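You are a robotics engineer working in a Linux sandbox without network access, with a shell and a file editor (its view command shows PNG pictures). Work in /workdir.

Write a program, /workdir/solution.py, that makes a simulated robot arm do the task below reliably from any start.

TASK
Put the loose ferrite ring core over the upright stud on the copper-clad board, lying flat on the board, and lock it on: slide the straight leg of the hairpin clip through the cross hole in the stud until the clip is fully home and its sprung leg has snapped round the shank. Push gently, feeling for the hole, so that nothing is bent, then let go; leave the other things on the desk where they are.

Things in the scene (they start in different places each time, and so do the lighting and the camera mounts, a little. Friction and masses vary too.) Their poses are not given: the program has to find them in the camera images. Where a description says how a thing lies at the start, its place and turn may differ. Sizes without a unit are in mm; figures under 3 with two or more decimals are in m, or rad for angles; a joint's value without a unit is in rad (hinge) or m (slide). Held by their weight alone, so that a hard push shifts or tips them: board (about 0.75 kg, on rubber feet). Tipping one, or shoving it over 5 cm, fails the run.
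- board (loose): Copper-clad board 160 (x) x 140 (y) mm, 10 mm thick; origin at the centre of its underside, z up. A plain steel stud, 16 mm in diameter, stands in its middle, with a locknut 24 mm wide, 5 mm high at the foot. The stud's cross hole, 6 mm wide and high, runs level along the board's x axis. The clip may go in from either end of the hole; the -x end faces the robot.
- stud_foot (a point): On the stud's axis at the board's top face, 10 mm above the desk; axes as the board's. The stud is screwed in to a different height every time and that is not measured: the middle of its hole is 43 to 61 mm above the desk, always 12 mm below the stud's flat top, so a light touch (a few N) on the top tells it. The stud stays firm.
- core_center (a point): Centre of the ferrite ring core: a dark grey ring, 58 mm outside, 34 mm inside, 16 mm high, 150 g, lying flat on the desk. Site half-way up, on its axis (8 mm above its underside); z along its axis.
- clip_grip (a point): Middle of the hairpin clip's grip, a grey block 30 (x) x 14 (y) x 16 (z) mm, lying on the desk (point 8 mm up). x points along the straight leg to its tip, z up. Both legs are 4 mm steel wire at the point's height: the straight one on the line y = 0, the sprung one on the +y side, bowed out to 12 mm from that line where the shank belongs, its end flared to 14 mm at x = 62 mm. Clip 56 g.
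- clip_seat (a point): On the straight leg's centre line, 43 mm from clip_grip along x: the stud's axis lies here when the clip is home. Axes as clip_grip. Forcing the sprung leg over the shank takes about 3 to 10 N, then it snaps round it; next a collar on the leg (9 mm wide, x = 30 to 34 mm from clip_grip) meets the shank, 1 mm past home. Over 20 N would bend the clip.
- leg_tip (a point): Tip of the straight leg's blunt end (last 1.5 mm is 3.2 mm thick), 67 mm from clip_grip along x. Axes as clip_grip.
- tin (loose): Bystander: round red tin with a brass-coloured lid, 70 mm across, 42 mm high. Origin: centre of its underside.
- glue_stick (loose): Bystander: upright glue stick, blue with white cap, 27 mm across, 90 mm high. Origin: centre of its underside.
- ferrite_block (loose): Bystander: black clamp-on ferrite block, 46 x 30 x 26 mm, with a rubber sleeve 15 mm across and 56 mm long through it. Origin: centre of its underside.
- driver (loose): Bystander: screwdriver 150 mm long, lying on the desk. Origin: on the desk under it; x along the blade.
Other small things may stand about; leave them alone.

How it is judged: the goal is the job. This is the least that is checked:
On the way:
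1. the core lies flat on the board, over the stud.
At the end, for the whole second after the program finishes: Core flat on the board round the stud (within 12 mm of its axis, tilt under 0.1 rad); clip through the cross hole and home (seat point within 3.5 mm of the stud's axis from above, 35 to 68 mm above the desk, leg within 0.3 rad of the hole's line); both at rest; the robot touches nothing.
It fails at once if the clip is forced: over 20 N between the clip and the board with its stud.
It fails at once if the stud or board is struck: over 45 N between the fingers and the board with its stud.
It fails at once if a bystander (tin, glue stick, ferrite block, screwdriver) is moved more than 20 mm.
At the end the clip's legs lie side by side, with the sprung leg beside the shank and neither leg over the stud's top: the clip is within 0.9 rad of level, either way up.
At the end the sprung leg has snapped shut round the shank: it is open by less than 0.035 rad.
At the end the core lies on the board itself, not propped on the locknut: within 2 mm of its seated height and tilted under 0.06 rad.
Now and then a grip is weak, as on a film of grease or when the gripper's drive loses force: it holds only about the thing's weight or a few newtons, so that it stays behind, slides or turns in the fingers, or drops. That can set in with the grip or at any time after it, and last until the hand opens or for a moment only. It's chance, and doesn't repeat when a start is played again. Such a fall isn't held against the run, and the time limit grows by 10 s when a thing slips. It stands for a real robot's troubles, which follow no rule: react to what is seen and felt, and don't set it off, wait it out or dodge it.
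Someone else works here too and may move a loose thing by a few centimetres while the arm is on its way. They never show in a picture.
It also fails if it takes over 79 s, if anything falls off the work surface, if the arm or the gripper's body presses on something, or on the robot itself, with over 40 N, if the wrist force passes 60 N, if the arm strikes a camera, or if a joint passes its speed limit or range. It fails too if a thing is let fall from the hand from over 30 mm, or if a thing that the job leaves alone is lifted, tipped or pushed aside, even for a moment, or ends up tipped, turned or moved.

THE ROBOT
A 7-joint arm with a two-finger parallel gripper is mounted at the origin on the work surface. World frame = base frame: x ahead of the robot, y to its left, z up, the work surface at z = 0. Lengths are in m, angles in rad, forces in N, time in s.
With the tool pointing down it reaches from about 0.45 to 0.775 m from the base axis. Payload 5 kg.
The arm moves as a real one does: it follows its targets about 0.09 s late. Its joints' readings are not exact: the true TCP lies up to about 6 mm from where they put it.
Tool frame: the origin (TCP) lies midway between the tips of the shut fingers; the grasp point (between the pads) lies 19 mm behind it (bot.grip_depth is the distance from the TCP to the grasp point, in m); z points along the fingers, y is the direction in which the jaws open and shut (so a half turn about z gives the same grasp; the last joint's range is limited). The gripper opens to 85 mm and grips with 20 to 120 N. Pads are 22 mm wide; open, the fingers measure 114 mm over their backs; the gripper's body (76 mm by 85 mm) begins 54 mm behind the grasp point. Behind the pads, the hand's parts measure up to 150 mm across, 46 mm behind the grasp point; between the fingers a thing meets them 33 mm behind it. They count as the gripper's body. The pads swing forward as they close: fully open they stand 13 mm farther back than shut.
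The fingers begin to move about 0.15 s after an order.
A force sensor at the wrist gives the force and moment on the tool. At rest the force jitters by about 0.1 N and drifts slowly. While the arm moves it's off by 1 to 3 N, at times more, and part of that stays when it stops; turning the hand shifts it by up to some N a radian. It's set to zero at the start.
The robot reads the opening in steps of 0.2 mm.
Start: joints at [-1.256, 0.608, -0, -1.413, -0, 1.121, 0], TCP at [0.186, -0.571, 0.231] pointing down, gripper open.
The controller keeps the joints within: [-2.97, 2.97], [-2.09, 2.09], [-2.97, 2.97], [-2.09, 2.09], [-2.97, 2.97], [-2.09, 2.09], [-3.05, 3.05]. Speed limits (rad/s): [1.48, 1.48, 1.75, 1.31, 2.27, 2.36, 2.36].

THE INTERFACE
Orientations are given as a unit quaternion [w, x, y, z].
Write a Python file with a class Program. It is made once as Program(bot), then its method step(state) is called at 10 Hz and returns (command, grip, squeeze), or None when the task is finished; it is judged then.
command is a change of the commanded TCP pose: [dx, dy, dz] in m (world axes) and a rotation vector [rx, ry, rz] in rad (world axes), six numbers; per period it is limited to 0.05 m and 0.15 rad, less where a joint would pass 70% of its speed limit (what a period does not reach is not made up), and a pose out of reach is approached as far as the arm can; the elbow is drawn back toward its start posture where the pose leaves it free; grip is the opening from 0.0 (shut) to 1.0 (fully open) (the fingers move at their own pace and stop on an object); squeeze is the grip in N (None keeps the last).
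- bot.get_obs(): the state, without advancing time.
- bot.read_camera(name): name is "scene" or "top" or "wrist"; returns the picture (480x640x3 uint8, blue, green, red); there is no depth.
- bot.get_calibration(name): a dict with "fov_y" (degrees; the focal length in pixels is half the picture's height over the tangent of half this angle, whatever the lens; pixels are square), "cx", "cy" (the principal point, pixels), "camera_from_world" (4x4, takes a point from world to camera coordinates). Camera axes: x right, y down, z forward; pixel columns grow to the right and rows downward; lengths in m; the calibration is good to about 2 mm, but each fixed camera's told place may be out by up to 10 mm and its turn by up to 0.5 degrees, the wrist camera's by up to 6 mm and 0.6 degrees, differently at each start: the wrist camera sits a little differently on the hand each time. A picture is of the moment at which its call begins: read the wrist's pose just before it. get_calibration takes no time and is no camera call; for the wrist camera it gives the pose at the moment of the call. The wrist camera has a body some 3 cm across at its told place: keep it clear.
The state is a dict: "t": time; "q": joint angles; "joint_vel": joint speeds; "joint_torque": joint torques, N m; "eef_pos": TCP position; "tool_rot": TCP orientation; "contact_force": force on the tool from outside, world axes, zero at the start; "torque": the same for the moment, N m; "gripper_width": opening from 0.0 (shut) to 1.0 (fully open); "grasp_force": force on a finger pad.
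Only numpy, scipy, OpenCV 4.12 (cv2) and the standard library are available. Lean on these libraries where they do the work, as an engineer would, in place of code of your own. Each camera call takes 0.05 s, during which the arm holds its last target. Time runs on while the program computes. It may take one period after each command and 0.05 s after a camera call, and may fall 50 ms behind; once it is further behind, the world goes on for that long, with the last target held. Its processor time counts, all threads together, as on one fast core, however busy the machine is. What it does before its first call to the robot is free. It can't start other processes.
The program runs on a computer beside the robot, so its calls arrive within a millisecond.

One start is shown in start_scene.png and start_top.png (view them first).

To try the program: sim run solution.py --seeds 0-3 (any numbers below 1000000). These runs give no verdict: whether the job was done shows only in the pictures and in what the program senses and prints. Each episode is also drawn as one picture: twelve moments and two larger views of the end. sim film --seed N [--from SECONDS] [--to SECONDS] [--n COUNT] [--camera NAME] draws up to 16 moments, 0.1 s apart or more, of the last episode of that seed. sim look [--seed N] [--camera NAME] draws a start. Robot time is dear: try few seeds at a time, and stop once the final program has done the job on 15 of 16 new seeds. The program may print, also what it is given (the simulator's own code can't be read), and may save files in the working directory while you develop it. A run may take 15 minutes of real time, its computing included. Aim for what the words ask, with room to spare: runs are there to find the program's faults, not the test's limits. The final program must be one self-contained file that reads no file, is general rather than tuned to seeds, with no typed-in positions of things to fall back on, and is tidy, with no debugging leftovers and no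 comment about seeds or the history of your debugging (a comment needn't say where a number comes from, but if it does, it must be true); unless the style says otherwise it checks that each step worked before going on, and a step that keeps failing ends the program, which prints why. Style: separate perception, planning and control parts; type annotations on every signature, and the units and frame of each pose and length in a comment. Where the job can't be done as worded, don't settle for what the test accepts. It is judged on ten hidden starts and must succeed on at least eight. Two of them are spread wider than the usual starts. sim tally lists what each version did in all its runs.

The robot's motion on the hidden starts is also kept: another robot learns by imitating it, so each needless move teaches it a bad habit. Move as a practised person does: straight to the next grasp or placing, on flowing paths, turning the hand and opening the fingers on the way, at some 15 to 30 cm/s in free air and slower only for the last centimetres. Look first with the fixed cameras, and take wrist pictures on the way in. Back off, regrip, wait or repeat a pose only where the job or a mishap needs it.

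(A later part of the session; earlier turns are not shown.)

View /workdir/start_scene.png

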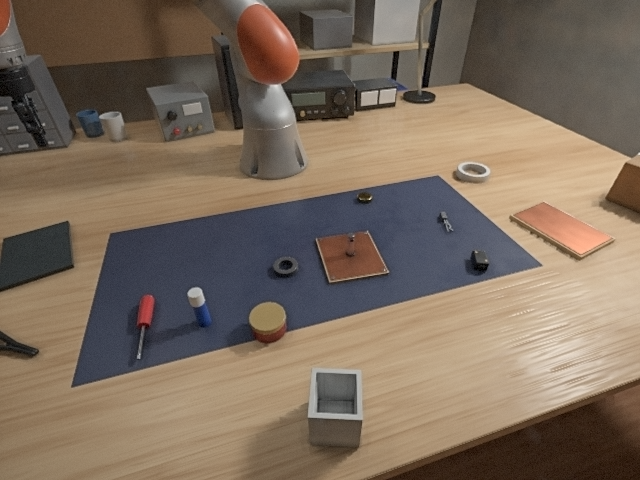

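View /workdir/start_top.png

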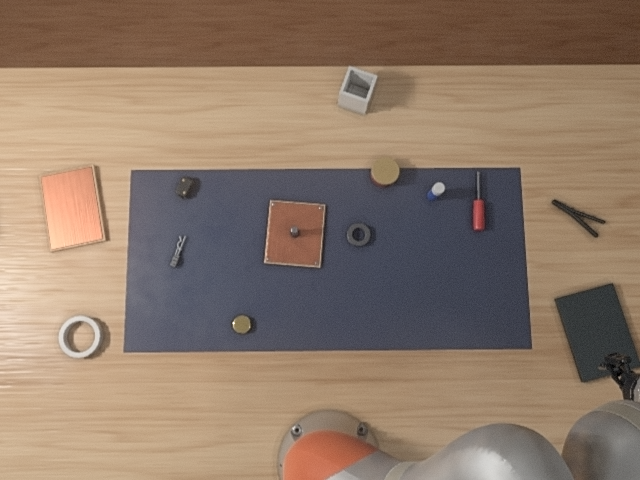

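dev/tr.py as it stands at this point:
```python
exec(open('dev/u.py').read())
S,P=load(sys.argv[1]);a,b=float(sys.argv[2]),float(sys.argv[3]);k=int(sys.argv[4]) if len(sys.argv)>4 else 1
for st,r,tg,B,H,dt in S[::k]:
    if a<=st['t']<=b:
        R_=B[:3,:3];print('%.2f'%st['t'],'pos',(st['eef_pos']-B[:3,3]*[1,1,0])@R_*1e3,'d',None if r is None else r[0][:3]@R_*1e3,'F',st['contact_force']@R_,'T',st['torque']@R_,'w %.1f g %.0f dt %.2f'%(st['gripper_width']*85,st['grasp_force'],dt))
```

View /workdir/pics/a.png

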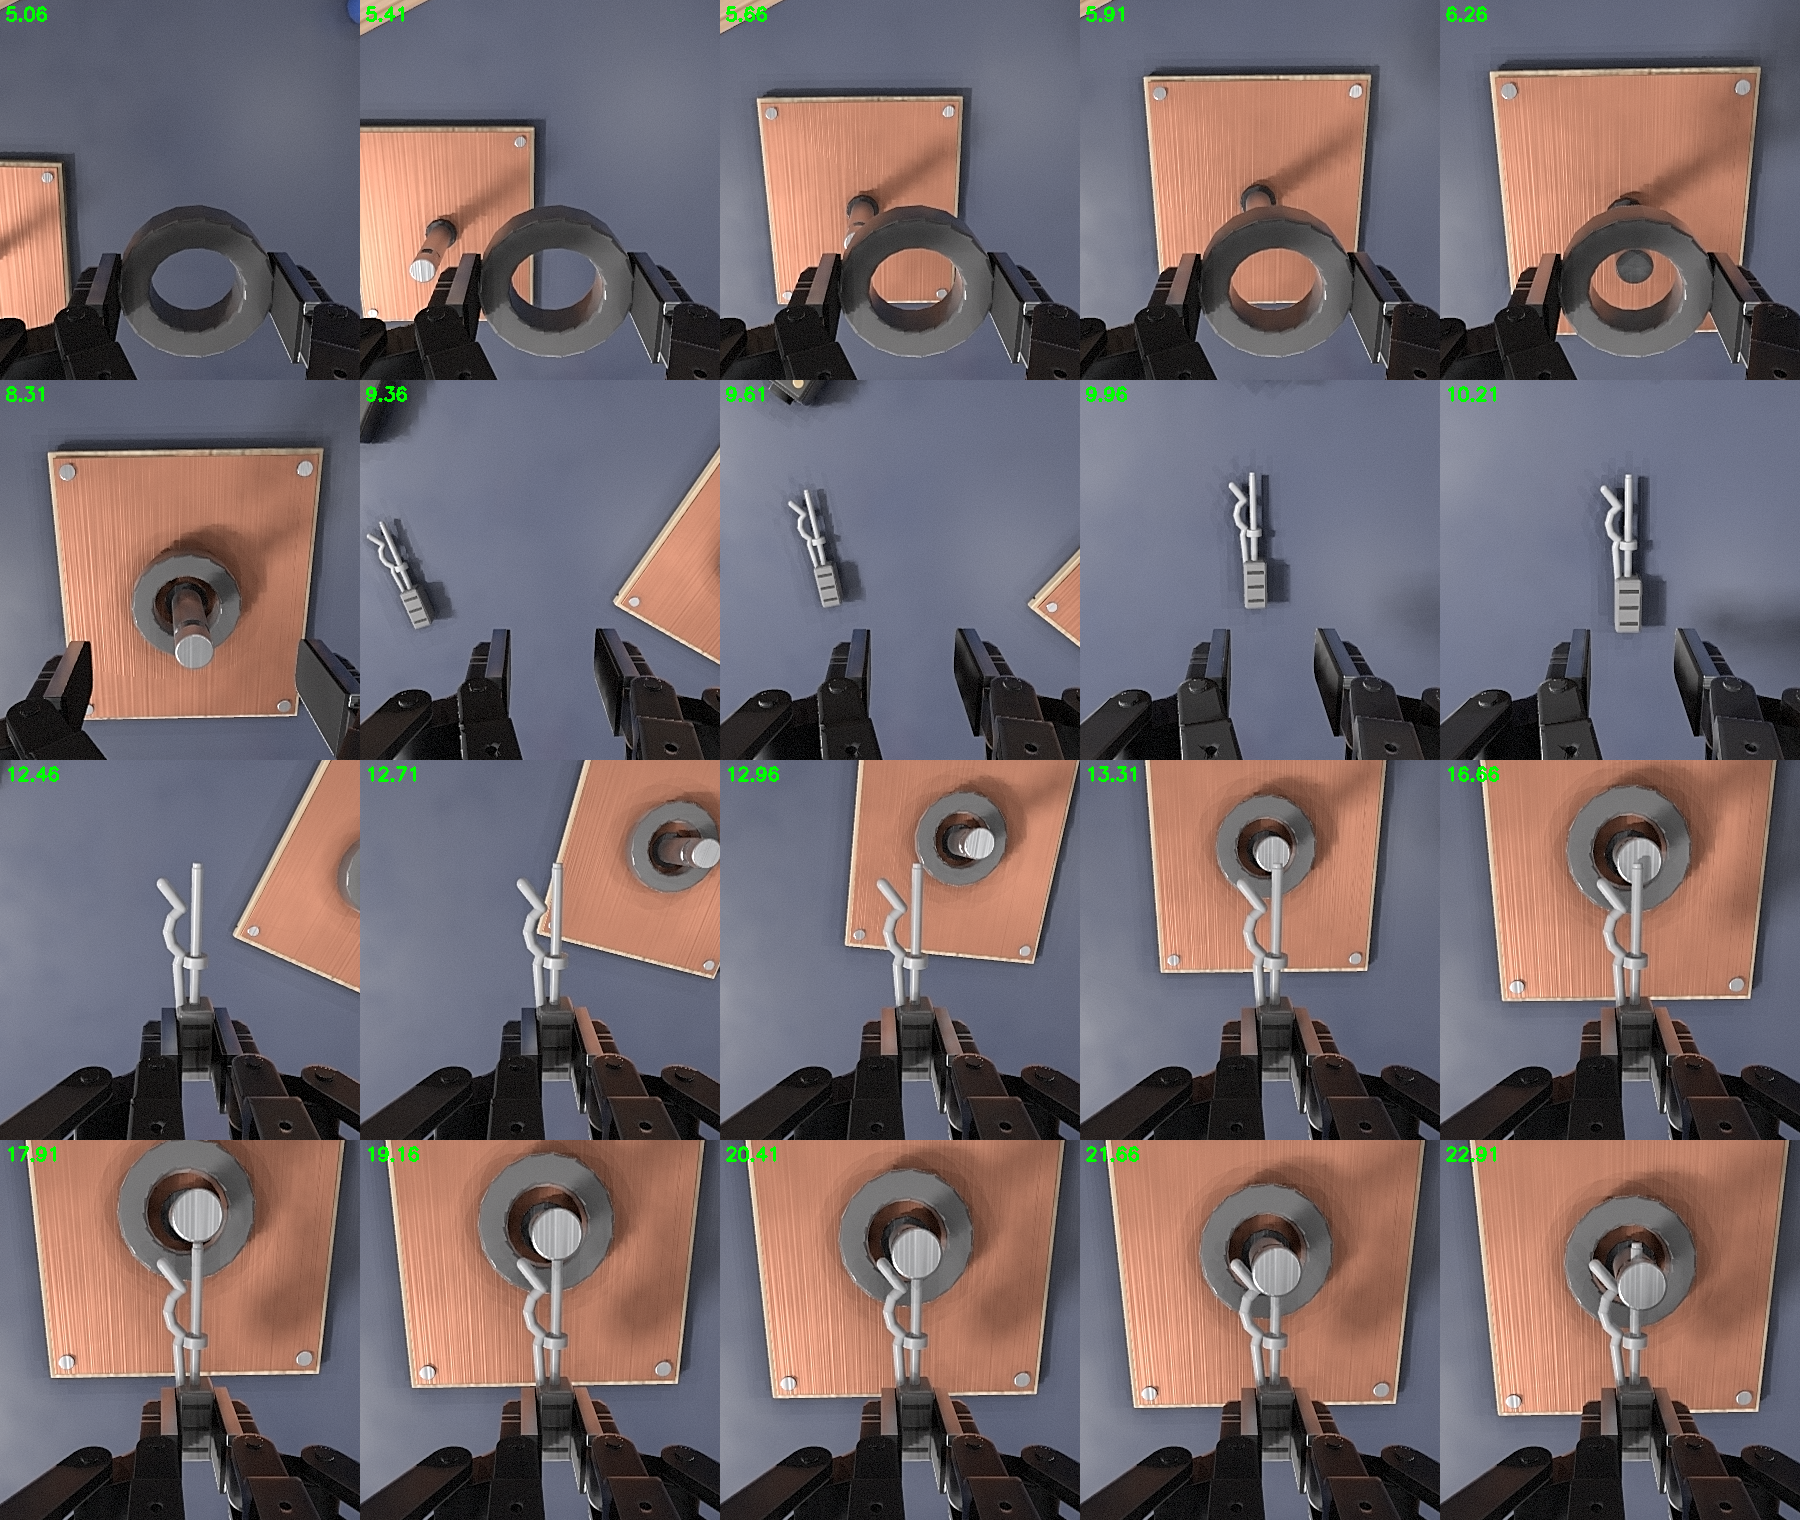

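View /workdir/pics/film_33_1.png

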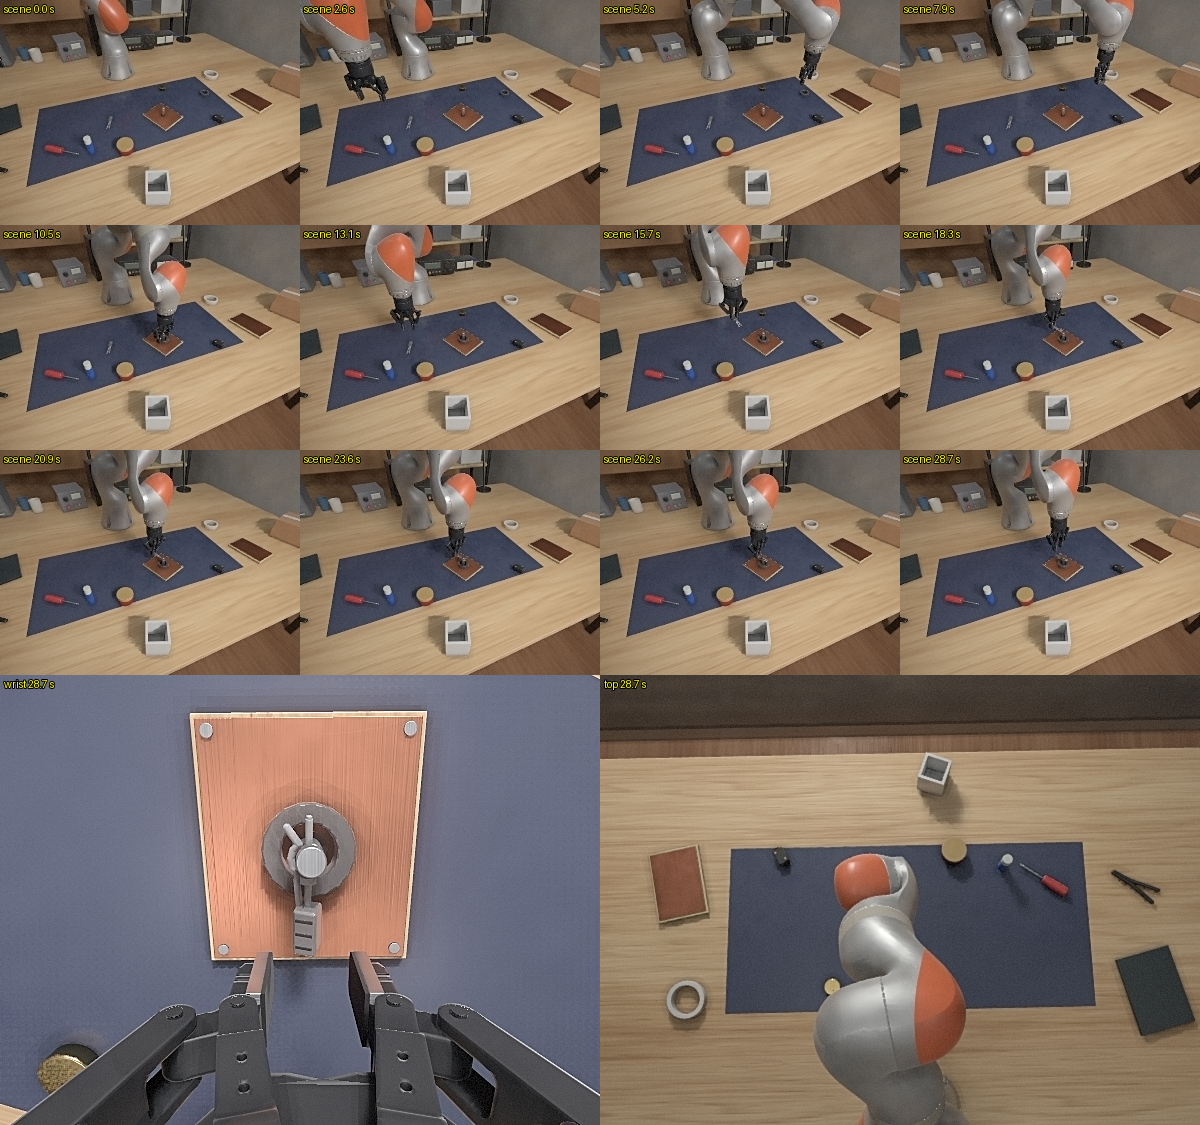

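```bash
cd /workdir; python3 dev/tr.py 28308 3.3 4.3;python3 dev/tr.py 28308 6.8 7.6; python3 dev/tr.py 28308 10.6 11.5; python3 dev/tr.py 28308 16 26 3
cat >> dev/u.py <<'E'
class Replay:
    def __init__(s,P): s.P=P;s.i=0
    def get_obs(s): return s.P[s.i][1]
    def get_calibration(s,n): return s.P[s.i][2]
    def read_camera(s,n): return s.P[s.i][3]
def views(i):
    S,P=load(i);P=[p for p in P if p[0]=='wrist'];b=Replay(P);c=Cameras(b);assert c.calibrate_wrist();out=[]
    for b.i in range(1,len(P)): out.append((P[b.i][1],*c.wrist()))
    return S,out
E
cat > dev/t6.py <<'E'
exec(open('dev/u.py').read())
ims=[]
for i in(28308,2062):
    S,V=views(i);n=0
    for o,v,tool in V:
        w=o['gripper_width']*85;vt=v.within(tool)
        if w<14 and n<3:
            n+=1;g=make_pose([0,0,-.005],0,np.pi);f=fit(vt,clip_outline,search(vt,clip_outline,[g],.003,.0005).pose,[MM,.3*MM,FIXED,FIXED,FIXED,.01]);print(o['t'],desc(f.pose),f.quality)
            if n==1: ims.append(draw(vt,clip_outline,f.pose,4))
        if 54<w<58:
            g=make_pose([0,0,-.007],0,np.pi);s=search(vt,core_outline,[g],.003,.0005);f=fit(vt,core_outline,s.pose,[MM,.3*MM,MM,FIXED,.02,.01]);print('core',o['t'],s.quality,desc(f.pose),f.quality);last=draw(vt,core_outline,f.pose,3)
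    ims.append(last)
sheet(ims,4)
E
python3 dev/t6.py
```

View /workdir/pics/a.png

```text
3.36 pos [  73.12 -248.09   19.71] d [ 0.    0.   -7.55] F [-0.68 -1.31 -0.53] T [-0.05  0.04 -0.  ] w 77.9 g 0 dt 0.00
3.46 pos [  73.04 -248.12    8.91] d [ 0.    0.   -2.51] F [-1.15 -0.08 -0.22] T [-0.01  0.03  0.  ] w 77.9 g 0 dt 0.00
3.56 pos [  72.93 -248.13    2.5 ] d [0. 0. 0.] F [-0.56 -0.79 -0.94] T [-0.02  0.03 -0.  ] w 77.9 g 0 dt 0.00
3.66 pos [  72.98 -248.13    0.36] d [0. 0. 0.] F [-0.58 -0.71 -0.82] T [-0.03  0.02  0.01] w 77.9 g 0 dt 0.00
3.76 pos [  73.07 -248.12    0.17] d [0. 0. 0.] F [-0.72 -0.52 -0.49] T [-0.02  0.03 -0.  ] w 72.2 g 0 dt 0.00
3.86 pos [  73.09 -248.14    0.17] d [0. 0. 0.] F [-1.83  0.79 10.06] T [0.75 0.18 0.02] w 58.2 g 11 dt 0.00
3.96 pos [  73.27 -248.09    0.58] d [0. 0. 0.] F [-4.38 -0.5  16.79] T [-0.    0.85  0.01] w 56.7 g 44 dt 0.00
4.06 pos [  73.27 -248.08    0.58] d [-0.    0.    3.85] F [-4.6  -0.31 16.72] T [0.01 0.83 0.01] w 56.7 g 44 dt 0.00
4.16 pos [  73.07 -248.12    1.49] d [ 0.    0.   10.85] F [-0.61 -0.97 -2.62] T [-0.01  0.05  0.  ] w 56.5 g 48 dt 0.00
4.26 pos [  72.86 -248.15    7.04] d [-0.    0.   17.85] F [-0.05 -0.83 -2.66] T [-0.01  0.03 -0.  ] w 56.5 g 48 dt 0.00
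6.81 pos [ 0.07 -0.05 23.1 ] d [ 0.   -0.   -1.98] F [-0.42 -0.81 -2.43] T [-0.04  0.04  0.02] w 56.5 g 48 dt 0.00
6.91 pos [-0.02 -0.1  17.29] d [ 0.  -0.  -1.2] F [-1.29 -0.3  -2.05] T [-0.01  0.04  0.02] w 56.5 g 48 dt 0.00
7.01 pos [ 0.05 -0.06 15.15] d [ 0.  -0.  -1.2] F [-0.69 -0.68 -1.82] T [-0.02  0.04  0.01] w 56.5 g 48 dt 0.00
7.11 pos [ 0.1  -0.03 13.89] d [ 0.  -0.  -1.2] F [-1.2  -0.22 -1.66] T [-0.02  0.03  0.02] w 56.5 g 48 dt 0.00
7.21 pos [ 0.11 -0.03 12.7 ] d [ 0.  -0.  -1.2] F [-0.93 -0.25 -1.69] T [0.01 0.02 0.01] w 56.5 g 48 dt 0.00
7.31 pos [ 0.11 -0.03 11.5 ] d [ 0.  -0.  -1.2] F [-0.35 -0.28 -1.88] T [-0.01  0.01  0.  ] w 56.5 g 48 dt 0.00
7.41 pos [ 0.29  0.08 10.74] d [0.12 0.08 1.31] F [-6.32 -3.91 31.69] T [-0.64  1.17  0.02] w 56.5 g 51 dt 0.00
7.51 pos [ 0.51  0.21 10.78] d [0. 0. 0.] F [-5.28 -2.97 26.03] T [-0.56  0.96 -0.01] w 56.5 g 51 dt 0.00
10.66 pos [-159.79  193.42   12.38] d [ 0.   -0.   -2.06] F [ 0.29 -1.51 -0.31] T [-0.04  0.02  0.01] w 34.1 g 0 dt 0.00
10.76 pos [-159.83  193.34    6.44] d [0. 0. 0.] F [-1.11 -1.77 -0.36] T [-0.04  0.04  0.01] w 34.1 g 0 dt 0.00
10.86 pos [-159.79  193.39    4.61] d [0. 0. 0.] F [-0.81 -1.14  0.02] T [-0.02  0.03 -0.  ] w 34.1 g 0 dt 0.00
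10.96 pos [-159.74  193.45    4.46] d [0. 0. 0.] F [-0.82 -1.   -0.16] T [-0.02  0.03  0.01] w 28.2 g 0 dt 0.00
11.06 pos [-159.72  193.47    4.46] d [0. 0. 0.] F [-1.59 -1.61 12.14] T [-0.06  0.14  0.01] w 13.5 g 16 dt 0.00
11.16 pos [-159.64  193.6     4.67] d [0. 0. 0.] F [-1.74 -2.1   7.12] T [-0.23  0.18  0.02] w 12.0 g 70 dt 0.00
11.26 pos [-159.65  193.6     4.67] d [-0.    0.    3.85] F [-1.57 -2.2   6.96] T [-0.2   0.16  0.03] w 12.0 g 70 dt 0.00
11.36 pos [-159.77  193.41    5.69] d [-0.    0.   10.85] F [-1.23 -1.42 -1.4 ] T [-0.06  0.03  0.01] w 12.0 g 69 dt 0.00
11.46 pos [-159.84  193.3    11.35] d [ 0.   -0.   17.85] F [-0.07 -1.28 -2.2 ] T [-0.05  0.04  0.  ] w 12.0 g 69 dt 0.00
16.26 pos [-67.51   0.62  69.45] d [ 0.  -0.  -0.5] F [-0.77 -0.17 -0.47] T [-0.02  0.03  0.01] w 12.0 g 69 dt 0.00
16.56 pos [-67.5    0.62  67.95] d [-0.01 -0.01  1.37] F [-0.78 -0.43 -0.27] T [-0.01  0.01  0.02] w 12.0 g 69 dt 0.00
16.91 pos [-69.89   0.17  68.92] d [-3.38 -0.62 -0.  ] F [ 0.24 -0.38 -0.65] T [-0.01 -0.02 -0.  ] w 12.0 g 69 dt 0.00
17.21 pos [-76.88  -1.1   68.63] d [ 0.18 -0.   -2.75] F [-0.76 -0.32 -0.76] T [-0.02  0.03  0.  ] w 12.0 g 69 dt 0.00
17.51 pos [-76.5   -1.12  60.57] d [ 0.18 -0.   -2.75] F [-0.5  -0.8  -1.16] T [-0.06  0.04  0.01] w 12.0 g 69 dt 0.00
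17.81 pos [-76.11  -1.15  54.02] d [0. 0. 0.] F [-1.13 -0.1  -0.76] T [0.01 0.04 0.02] w 12.0 g 69 dt 0.00
18.16 pos [-75.45  -1.13  53.93] d [ 0.5 -0.  -0. ] F [-0.9  -0.15 -0.56] T [0.01 0.03 0.  ] w 12.0 g 69 dt 0.00
18.46 pos [-73.95  -1.13  53.93] d [ 0.5  0.  -0. ] F [-0.75 -0.58 -0.47] T [-0.03  0.01 -0.  ] w 12.0 g 69 dt 0.00
18.76 pos [-72.46  -1.13  53.93] d [ 0.5 -0.  -0. ] F [-1.04 -0.35 -0.63] T [0.   0.05 0.01] w 12.0 g 69 dt 0.00
19.06 pos [-70.96  -1.13  53.93] d [ 0.5 -0.   0. ] F [-0.57 -0.7  -0.46] T [-0.03  0.01  0.02] w 12.0 g 69 dt 0.00
19.41 pos [-69.45  -1.13  53.93] d [0.5 0.  0. ] F [-0.95 -0.42 -0.76] T [-0.01  0.03  0.01] w 12.0 g 69 dt 0.00
19.71 pos [-67.96  -1.11  53.94] d [ 0.5 -0.   0. ] F [-0.96  0.08 -0.22] T [0.05 0.03 0.02] w 12.0 g 69 dt 0.00
20.01 pos [-66.46  -1.11  53.94] d [ 0.5  0.  -0. ] F [-1.11  0.06 -0.63] T [0.04 0.03 0.03] w 12.0 g 69 dt 0.00
20.31 pos [-64.96  -1.1   53.94] d [ 0.5  0.  -0. ] F [-1.13  0.33 -0.7 ] T [0.07 0.07 0.03] w 12.0 g 69 dt 0.00
20.66 pos [-63.46  -1.09  53.94] d [ 0.5 -0.  -0. ] F [-0.59  0.2  -0.95] T [0.08 0.03 0.03] w 12.0 g 69 dt 0.00
20.96 pos [-61.96  -1.09  53.94] d [ 0.5  0.  -0. ] F [-0.88  0.33 -0.51] T [0.13 0.09 0.04] w 12.0 g 69 dt 0.00
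21.26 pos [-60.54  -1.06  53.92] d [ 0.5 -0.  -0. ] F [-1.88  0.72 -0.43] T [0.23 0.31 0.09] w 12.0 g 69 dt 0.00
21.56 pos [-59.21  -1.02  53.89] d [ 0.5 -0.  -0. ] F [-4.05  1.91 -0.74] T [0.41 0.68 0.14] w 12.0 g 69 dt 0.00
21.91 pos [-57.58  -0.88  53.94] d [ 0.5  0.  -0. ] F [-2.18  3.08 -0.34] T [0.7  0.35 0.2 ] w 12.0 g 69 dt 0.00
22.21 pos [-56.19  -0.93  53.91] d [ 0.5 -0.   0. ] F [-3.45  2.45 -0.96] T [0.56 0.64 0.16] w 12.0 g 69 dt 0.00
22.51 pos [-54.58  -0.88  53.94] d [0.5 0.  0. ] F [-1.77  3.46 -0.34] T [0.71 0.19 0.18] w 12.0 g 69 dt 0.00
22.81 pos [-53.12  -0.87  53.93] d [0.5 0.  0. ] F [-3.06  2.83 -0.75] T [0.65 0.47 0.19] w 12.0 g 69 dt 0.00
23.16 pos [-51.78  -1.04  53.87] d [ 0.5 -0.  -0. ] F [-4.35  1.06 -0.59] T [0.3  0.74 0.12] w 12.0 g 69 dt 0.00
23.46 pos [-50.25  -1.07  53.87] d [ 0.5  0.  -0. ] F [-3.85  0.95 -0.16] T [0.25 0.66 0.12] w 12.0 g 69 dt 0.00
23.76 pos [-48.49  -1.03  53.94] d [ 0.5 -0.  -0. ] F [-0.88  0.76 -0.53] T [0.25 0.06 0.08] w 12.0 g 69 dt 0.00
24.06 pos [-46.86  -1.03  53.97] d [ 0.5 -0.  -0. ] F [ 0.23  0.6  -1.25] T [ 0.22 -0.19  0.04] w 12.0 g 69 dt 0.00
24.41 pos [-45.43  -1.05  53.95] d [ 0.5  0.  -0. ] F [-0.86  0.52 -0.47] T [0.16 0.05 0.04] w 12.0 g 69 dt 0.00
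24.71 pos [-43.9   -1.07  53.95] d [ 0.5 -0.  -0. ] F [-0.55  0.15 -0.68] T [ 0.13 -0.08  0.04] w 12.0 g 69 dt 0.00
25.01 pos [-42.45  -1.1   53.94] d [ 0.5  0.  -0. ] F [-1.12 -0.24 -0.53] T [0.08 0.02 0.04] w 12.0 g 69 dt 0.00
25.31 pos [-40.96  -1.14  53.93] d [ 0.5  0.  -0. ] F [-0.85 -0.44 -0.38] T [-0.04  0.04 -0.  ] w 12.0 g 69 dt 0.00
25.71 pos [-40.96  -1.14  53.91] d [0. 0. 0.] F [-0.94 -0.52 -0.65] T [0.   0.03 0.01] w 12.0 g 69 dt 0.00
core 5.0583 0.3690386414527893 [   1.81    0.27  -11.2  -180.     -2.52   -0.01] 0.7906976744186046
core 5.4083 0.3895651698112488 [   1.47    0.56   -7.66 -180.      2.33    0.  ] 0.7209302325581395
core 5.6583 0.44146084785461426 [   1.58    0.42   -7.28 -180.      3.54    0.  ] 0.7954545454545454
core 5.9083 0.5091193318367004 [  1.49   0.49  -7.93 180.     2.06  -0.01] 0.7727272727272727
core 6.2583 0.5249278545379639 [  0.97   0.59  -7.35 180.     0.99  -0.  ] 0.75
12.4583 [   0.48    1.1    -5.   -180.     -0.     -1.15] 0.515625
12.7083 [   0.59    1.13   -5.   -180.      0.     -1.18] 0.5905511811023622
12.9583 [   0.53    0.43   -5.   -180.      0.      0.39] 0.8984375
core 8.0583 0.3630208671092987 [   0.17    1.17   -5.84 -180.      0.43    0.  ] 0.5681818181818182
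core 8.5 0.38269346952438354 [  1.51   0.17  -6.03 180.     4.04  -0.  ] 0.6976744186046512
core 8.7083 0.4156118631362915 [   1.58   -0.03  -10.28 -180.     -0.11   -0.  ] 0.675
core 9.0583 0.4538969397544861 [  1.45   0.14 -10.33 180.    -0.45   0.  ] 0.7560975609756098
core 9.4083 0.45783963799476624 [   1.11    0.09   -9.4  -180.     -0.48   -0.  ] 0.6341463414634146
15.7083 [  0.95   0.12  -5.   180.    -0.     0.17] 0.671875
15.9583 [  0.79   0.16  -5.   180.    -0.     0.05] 0.71875
16.2083 [  0.82   0.44  -5.   180.    -0.    -0.36] 0.7734375
```

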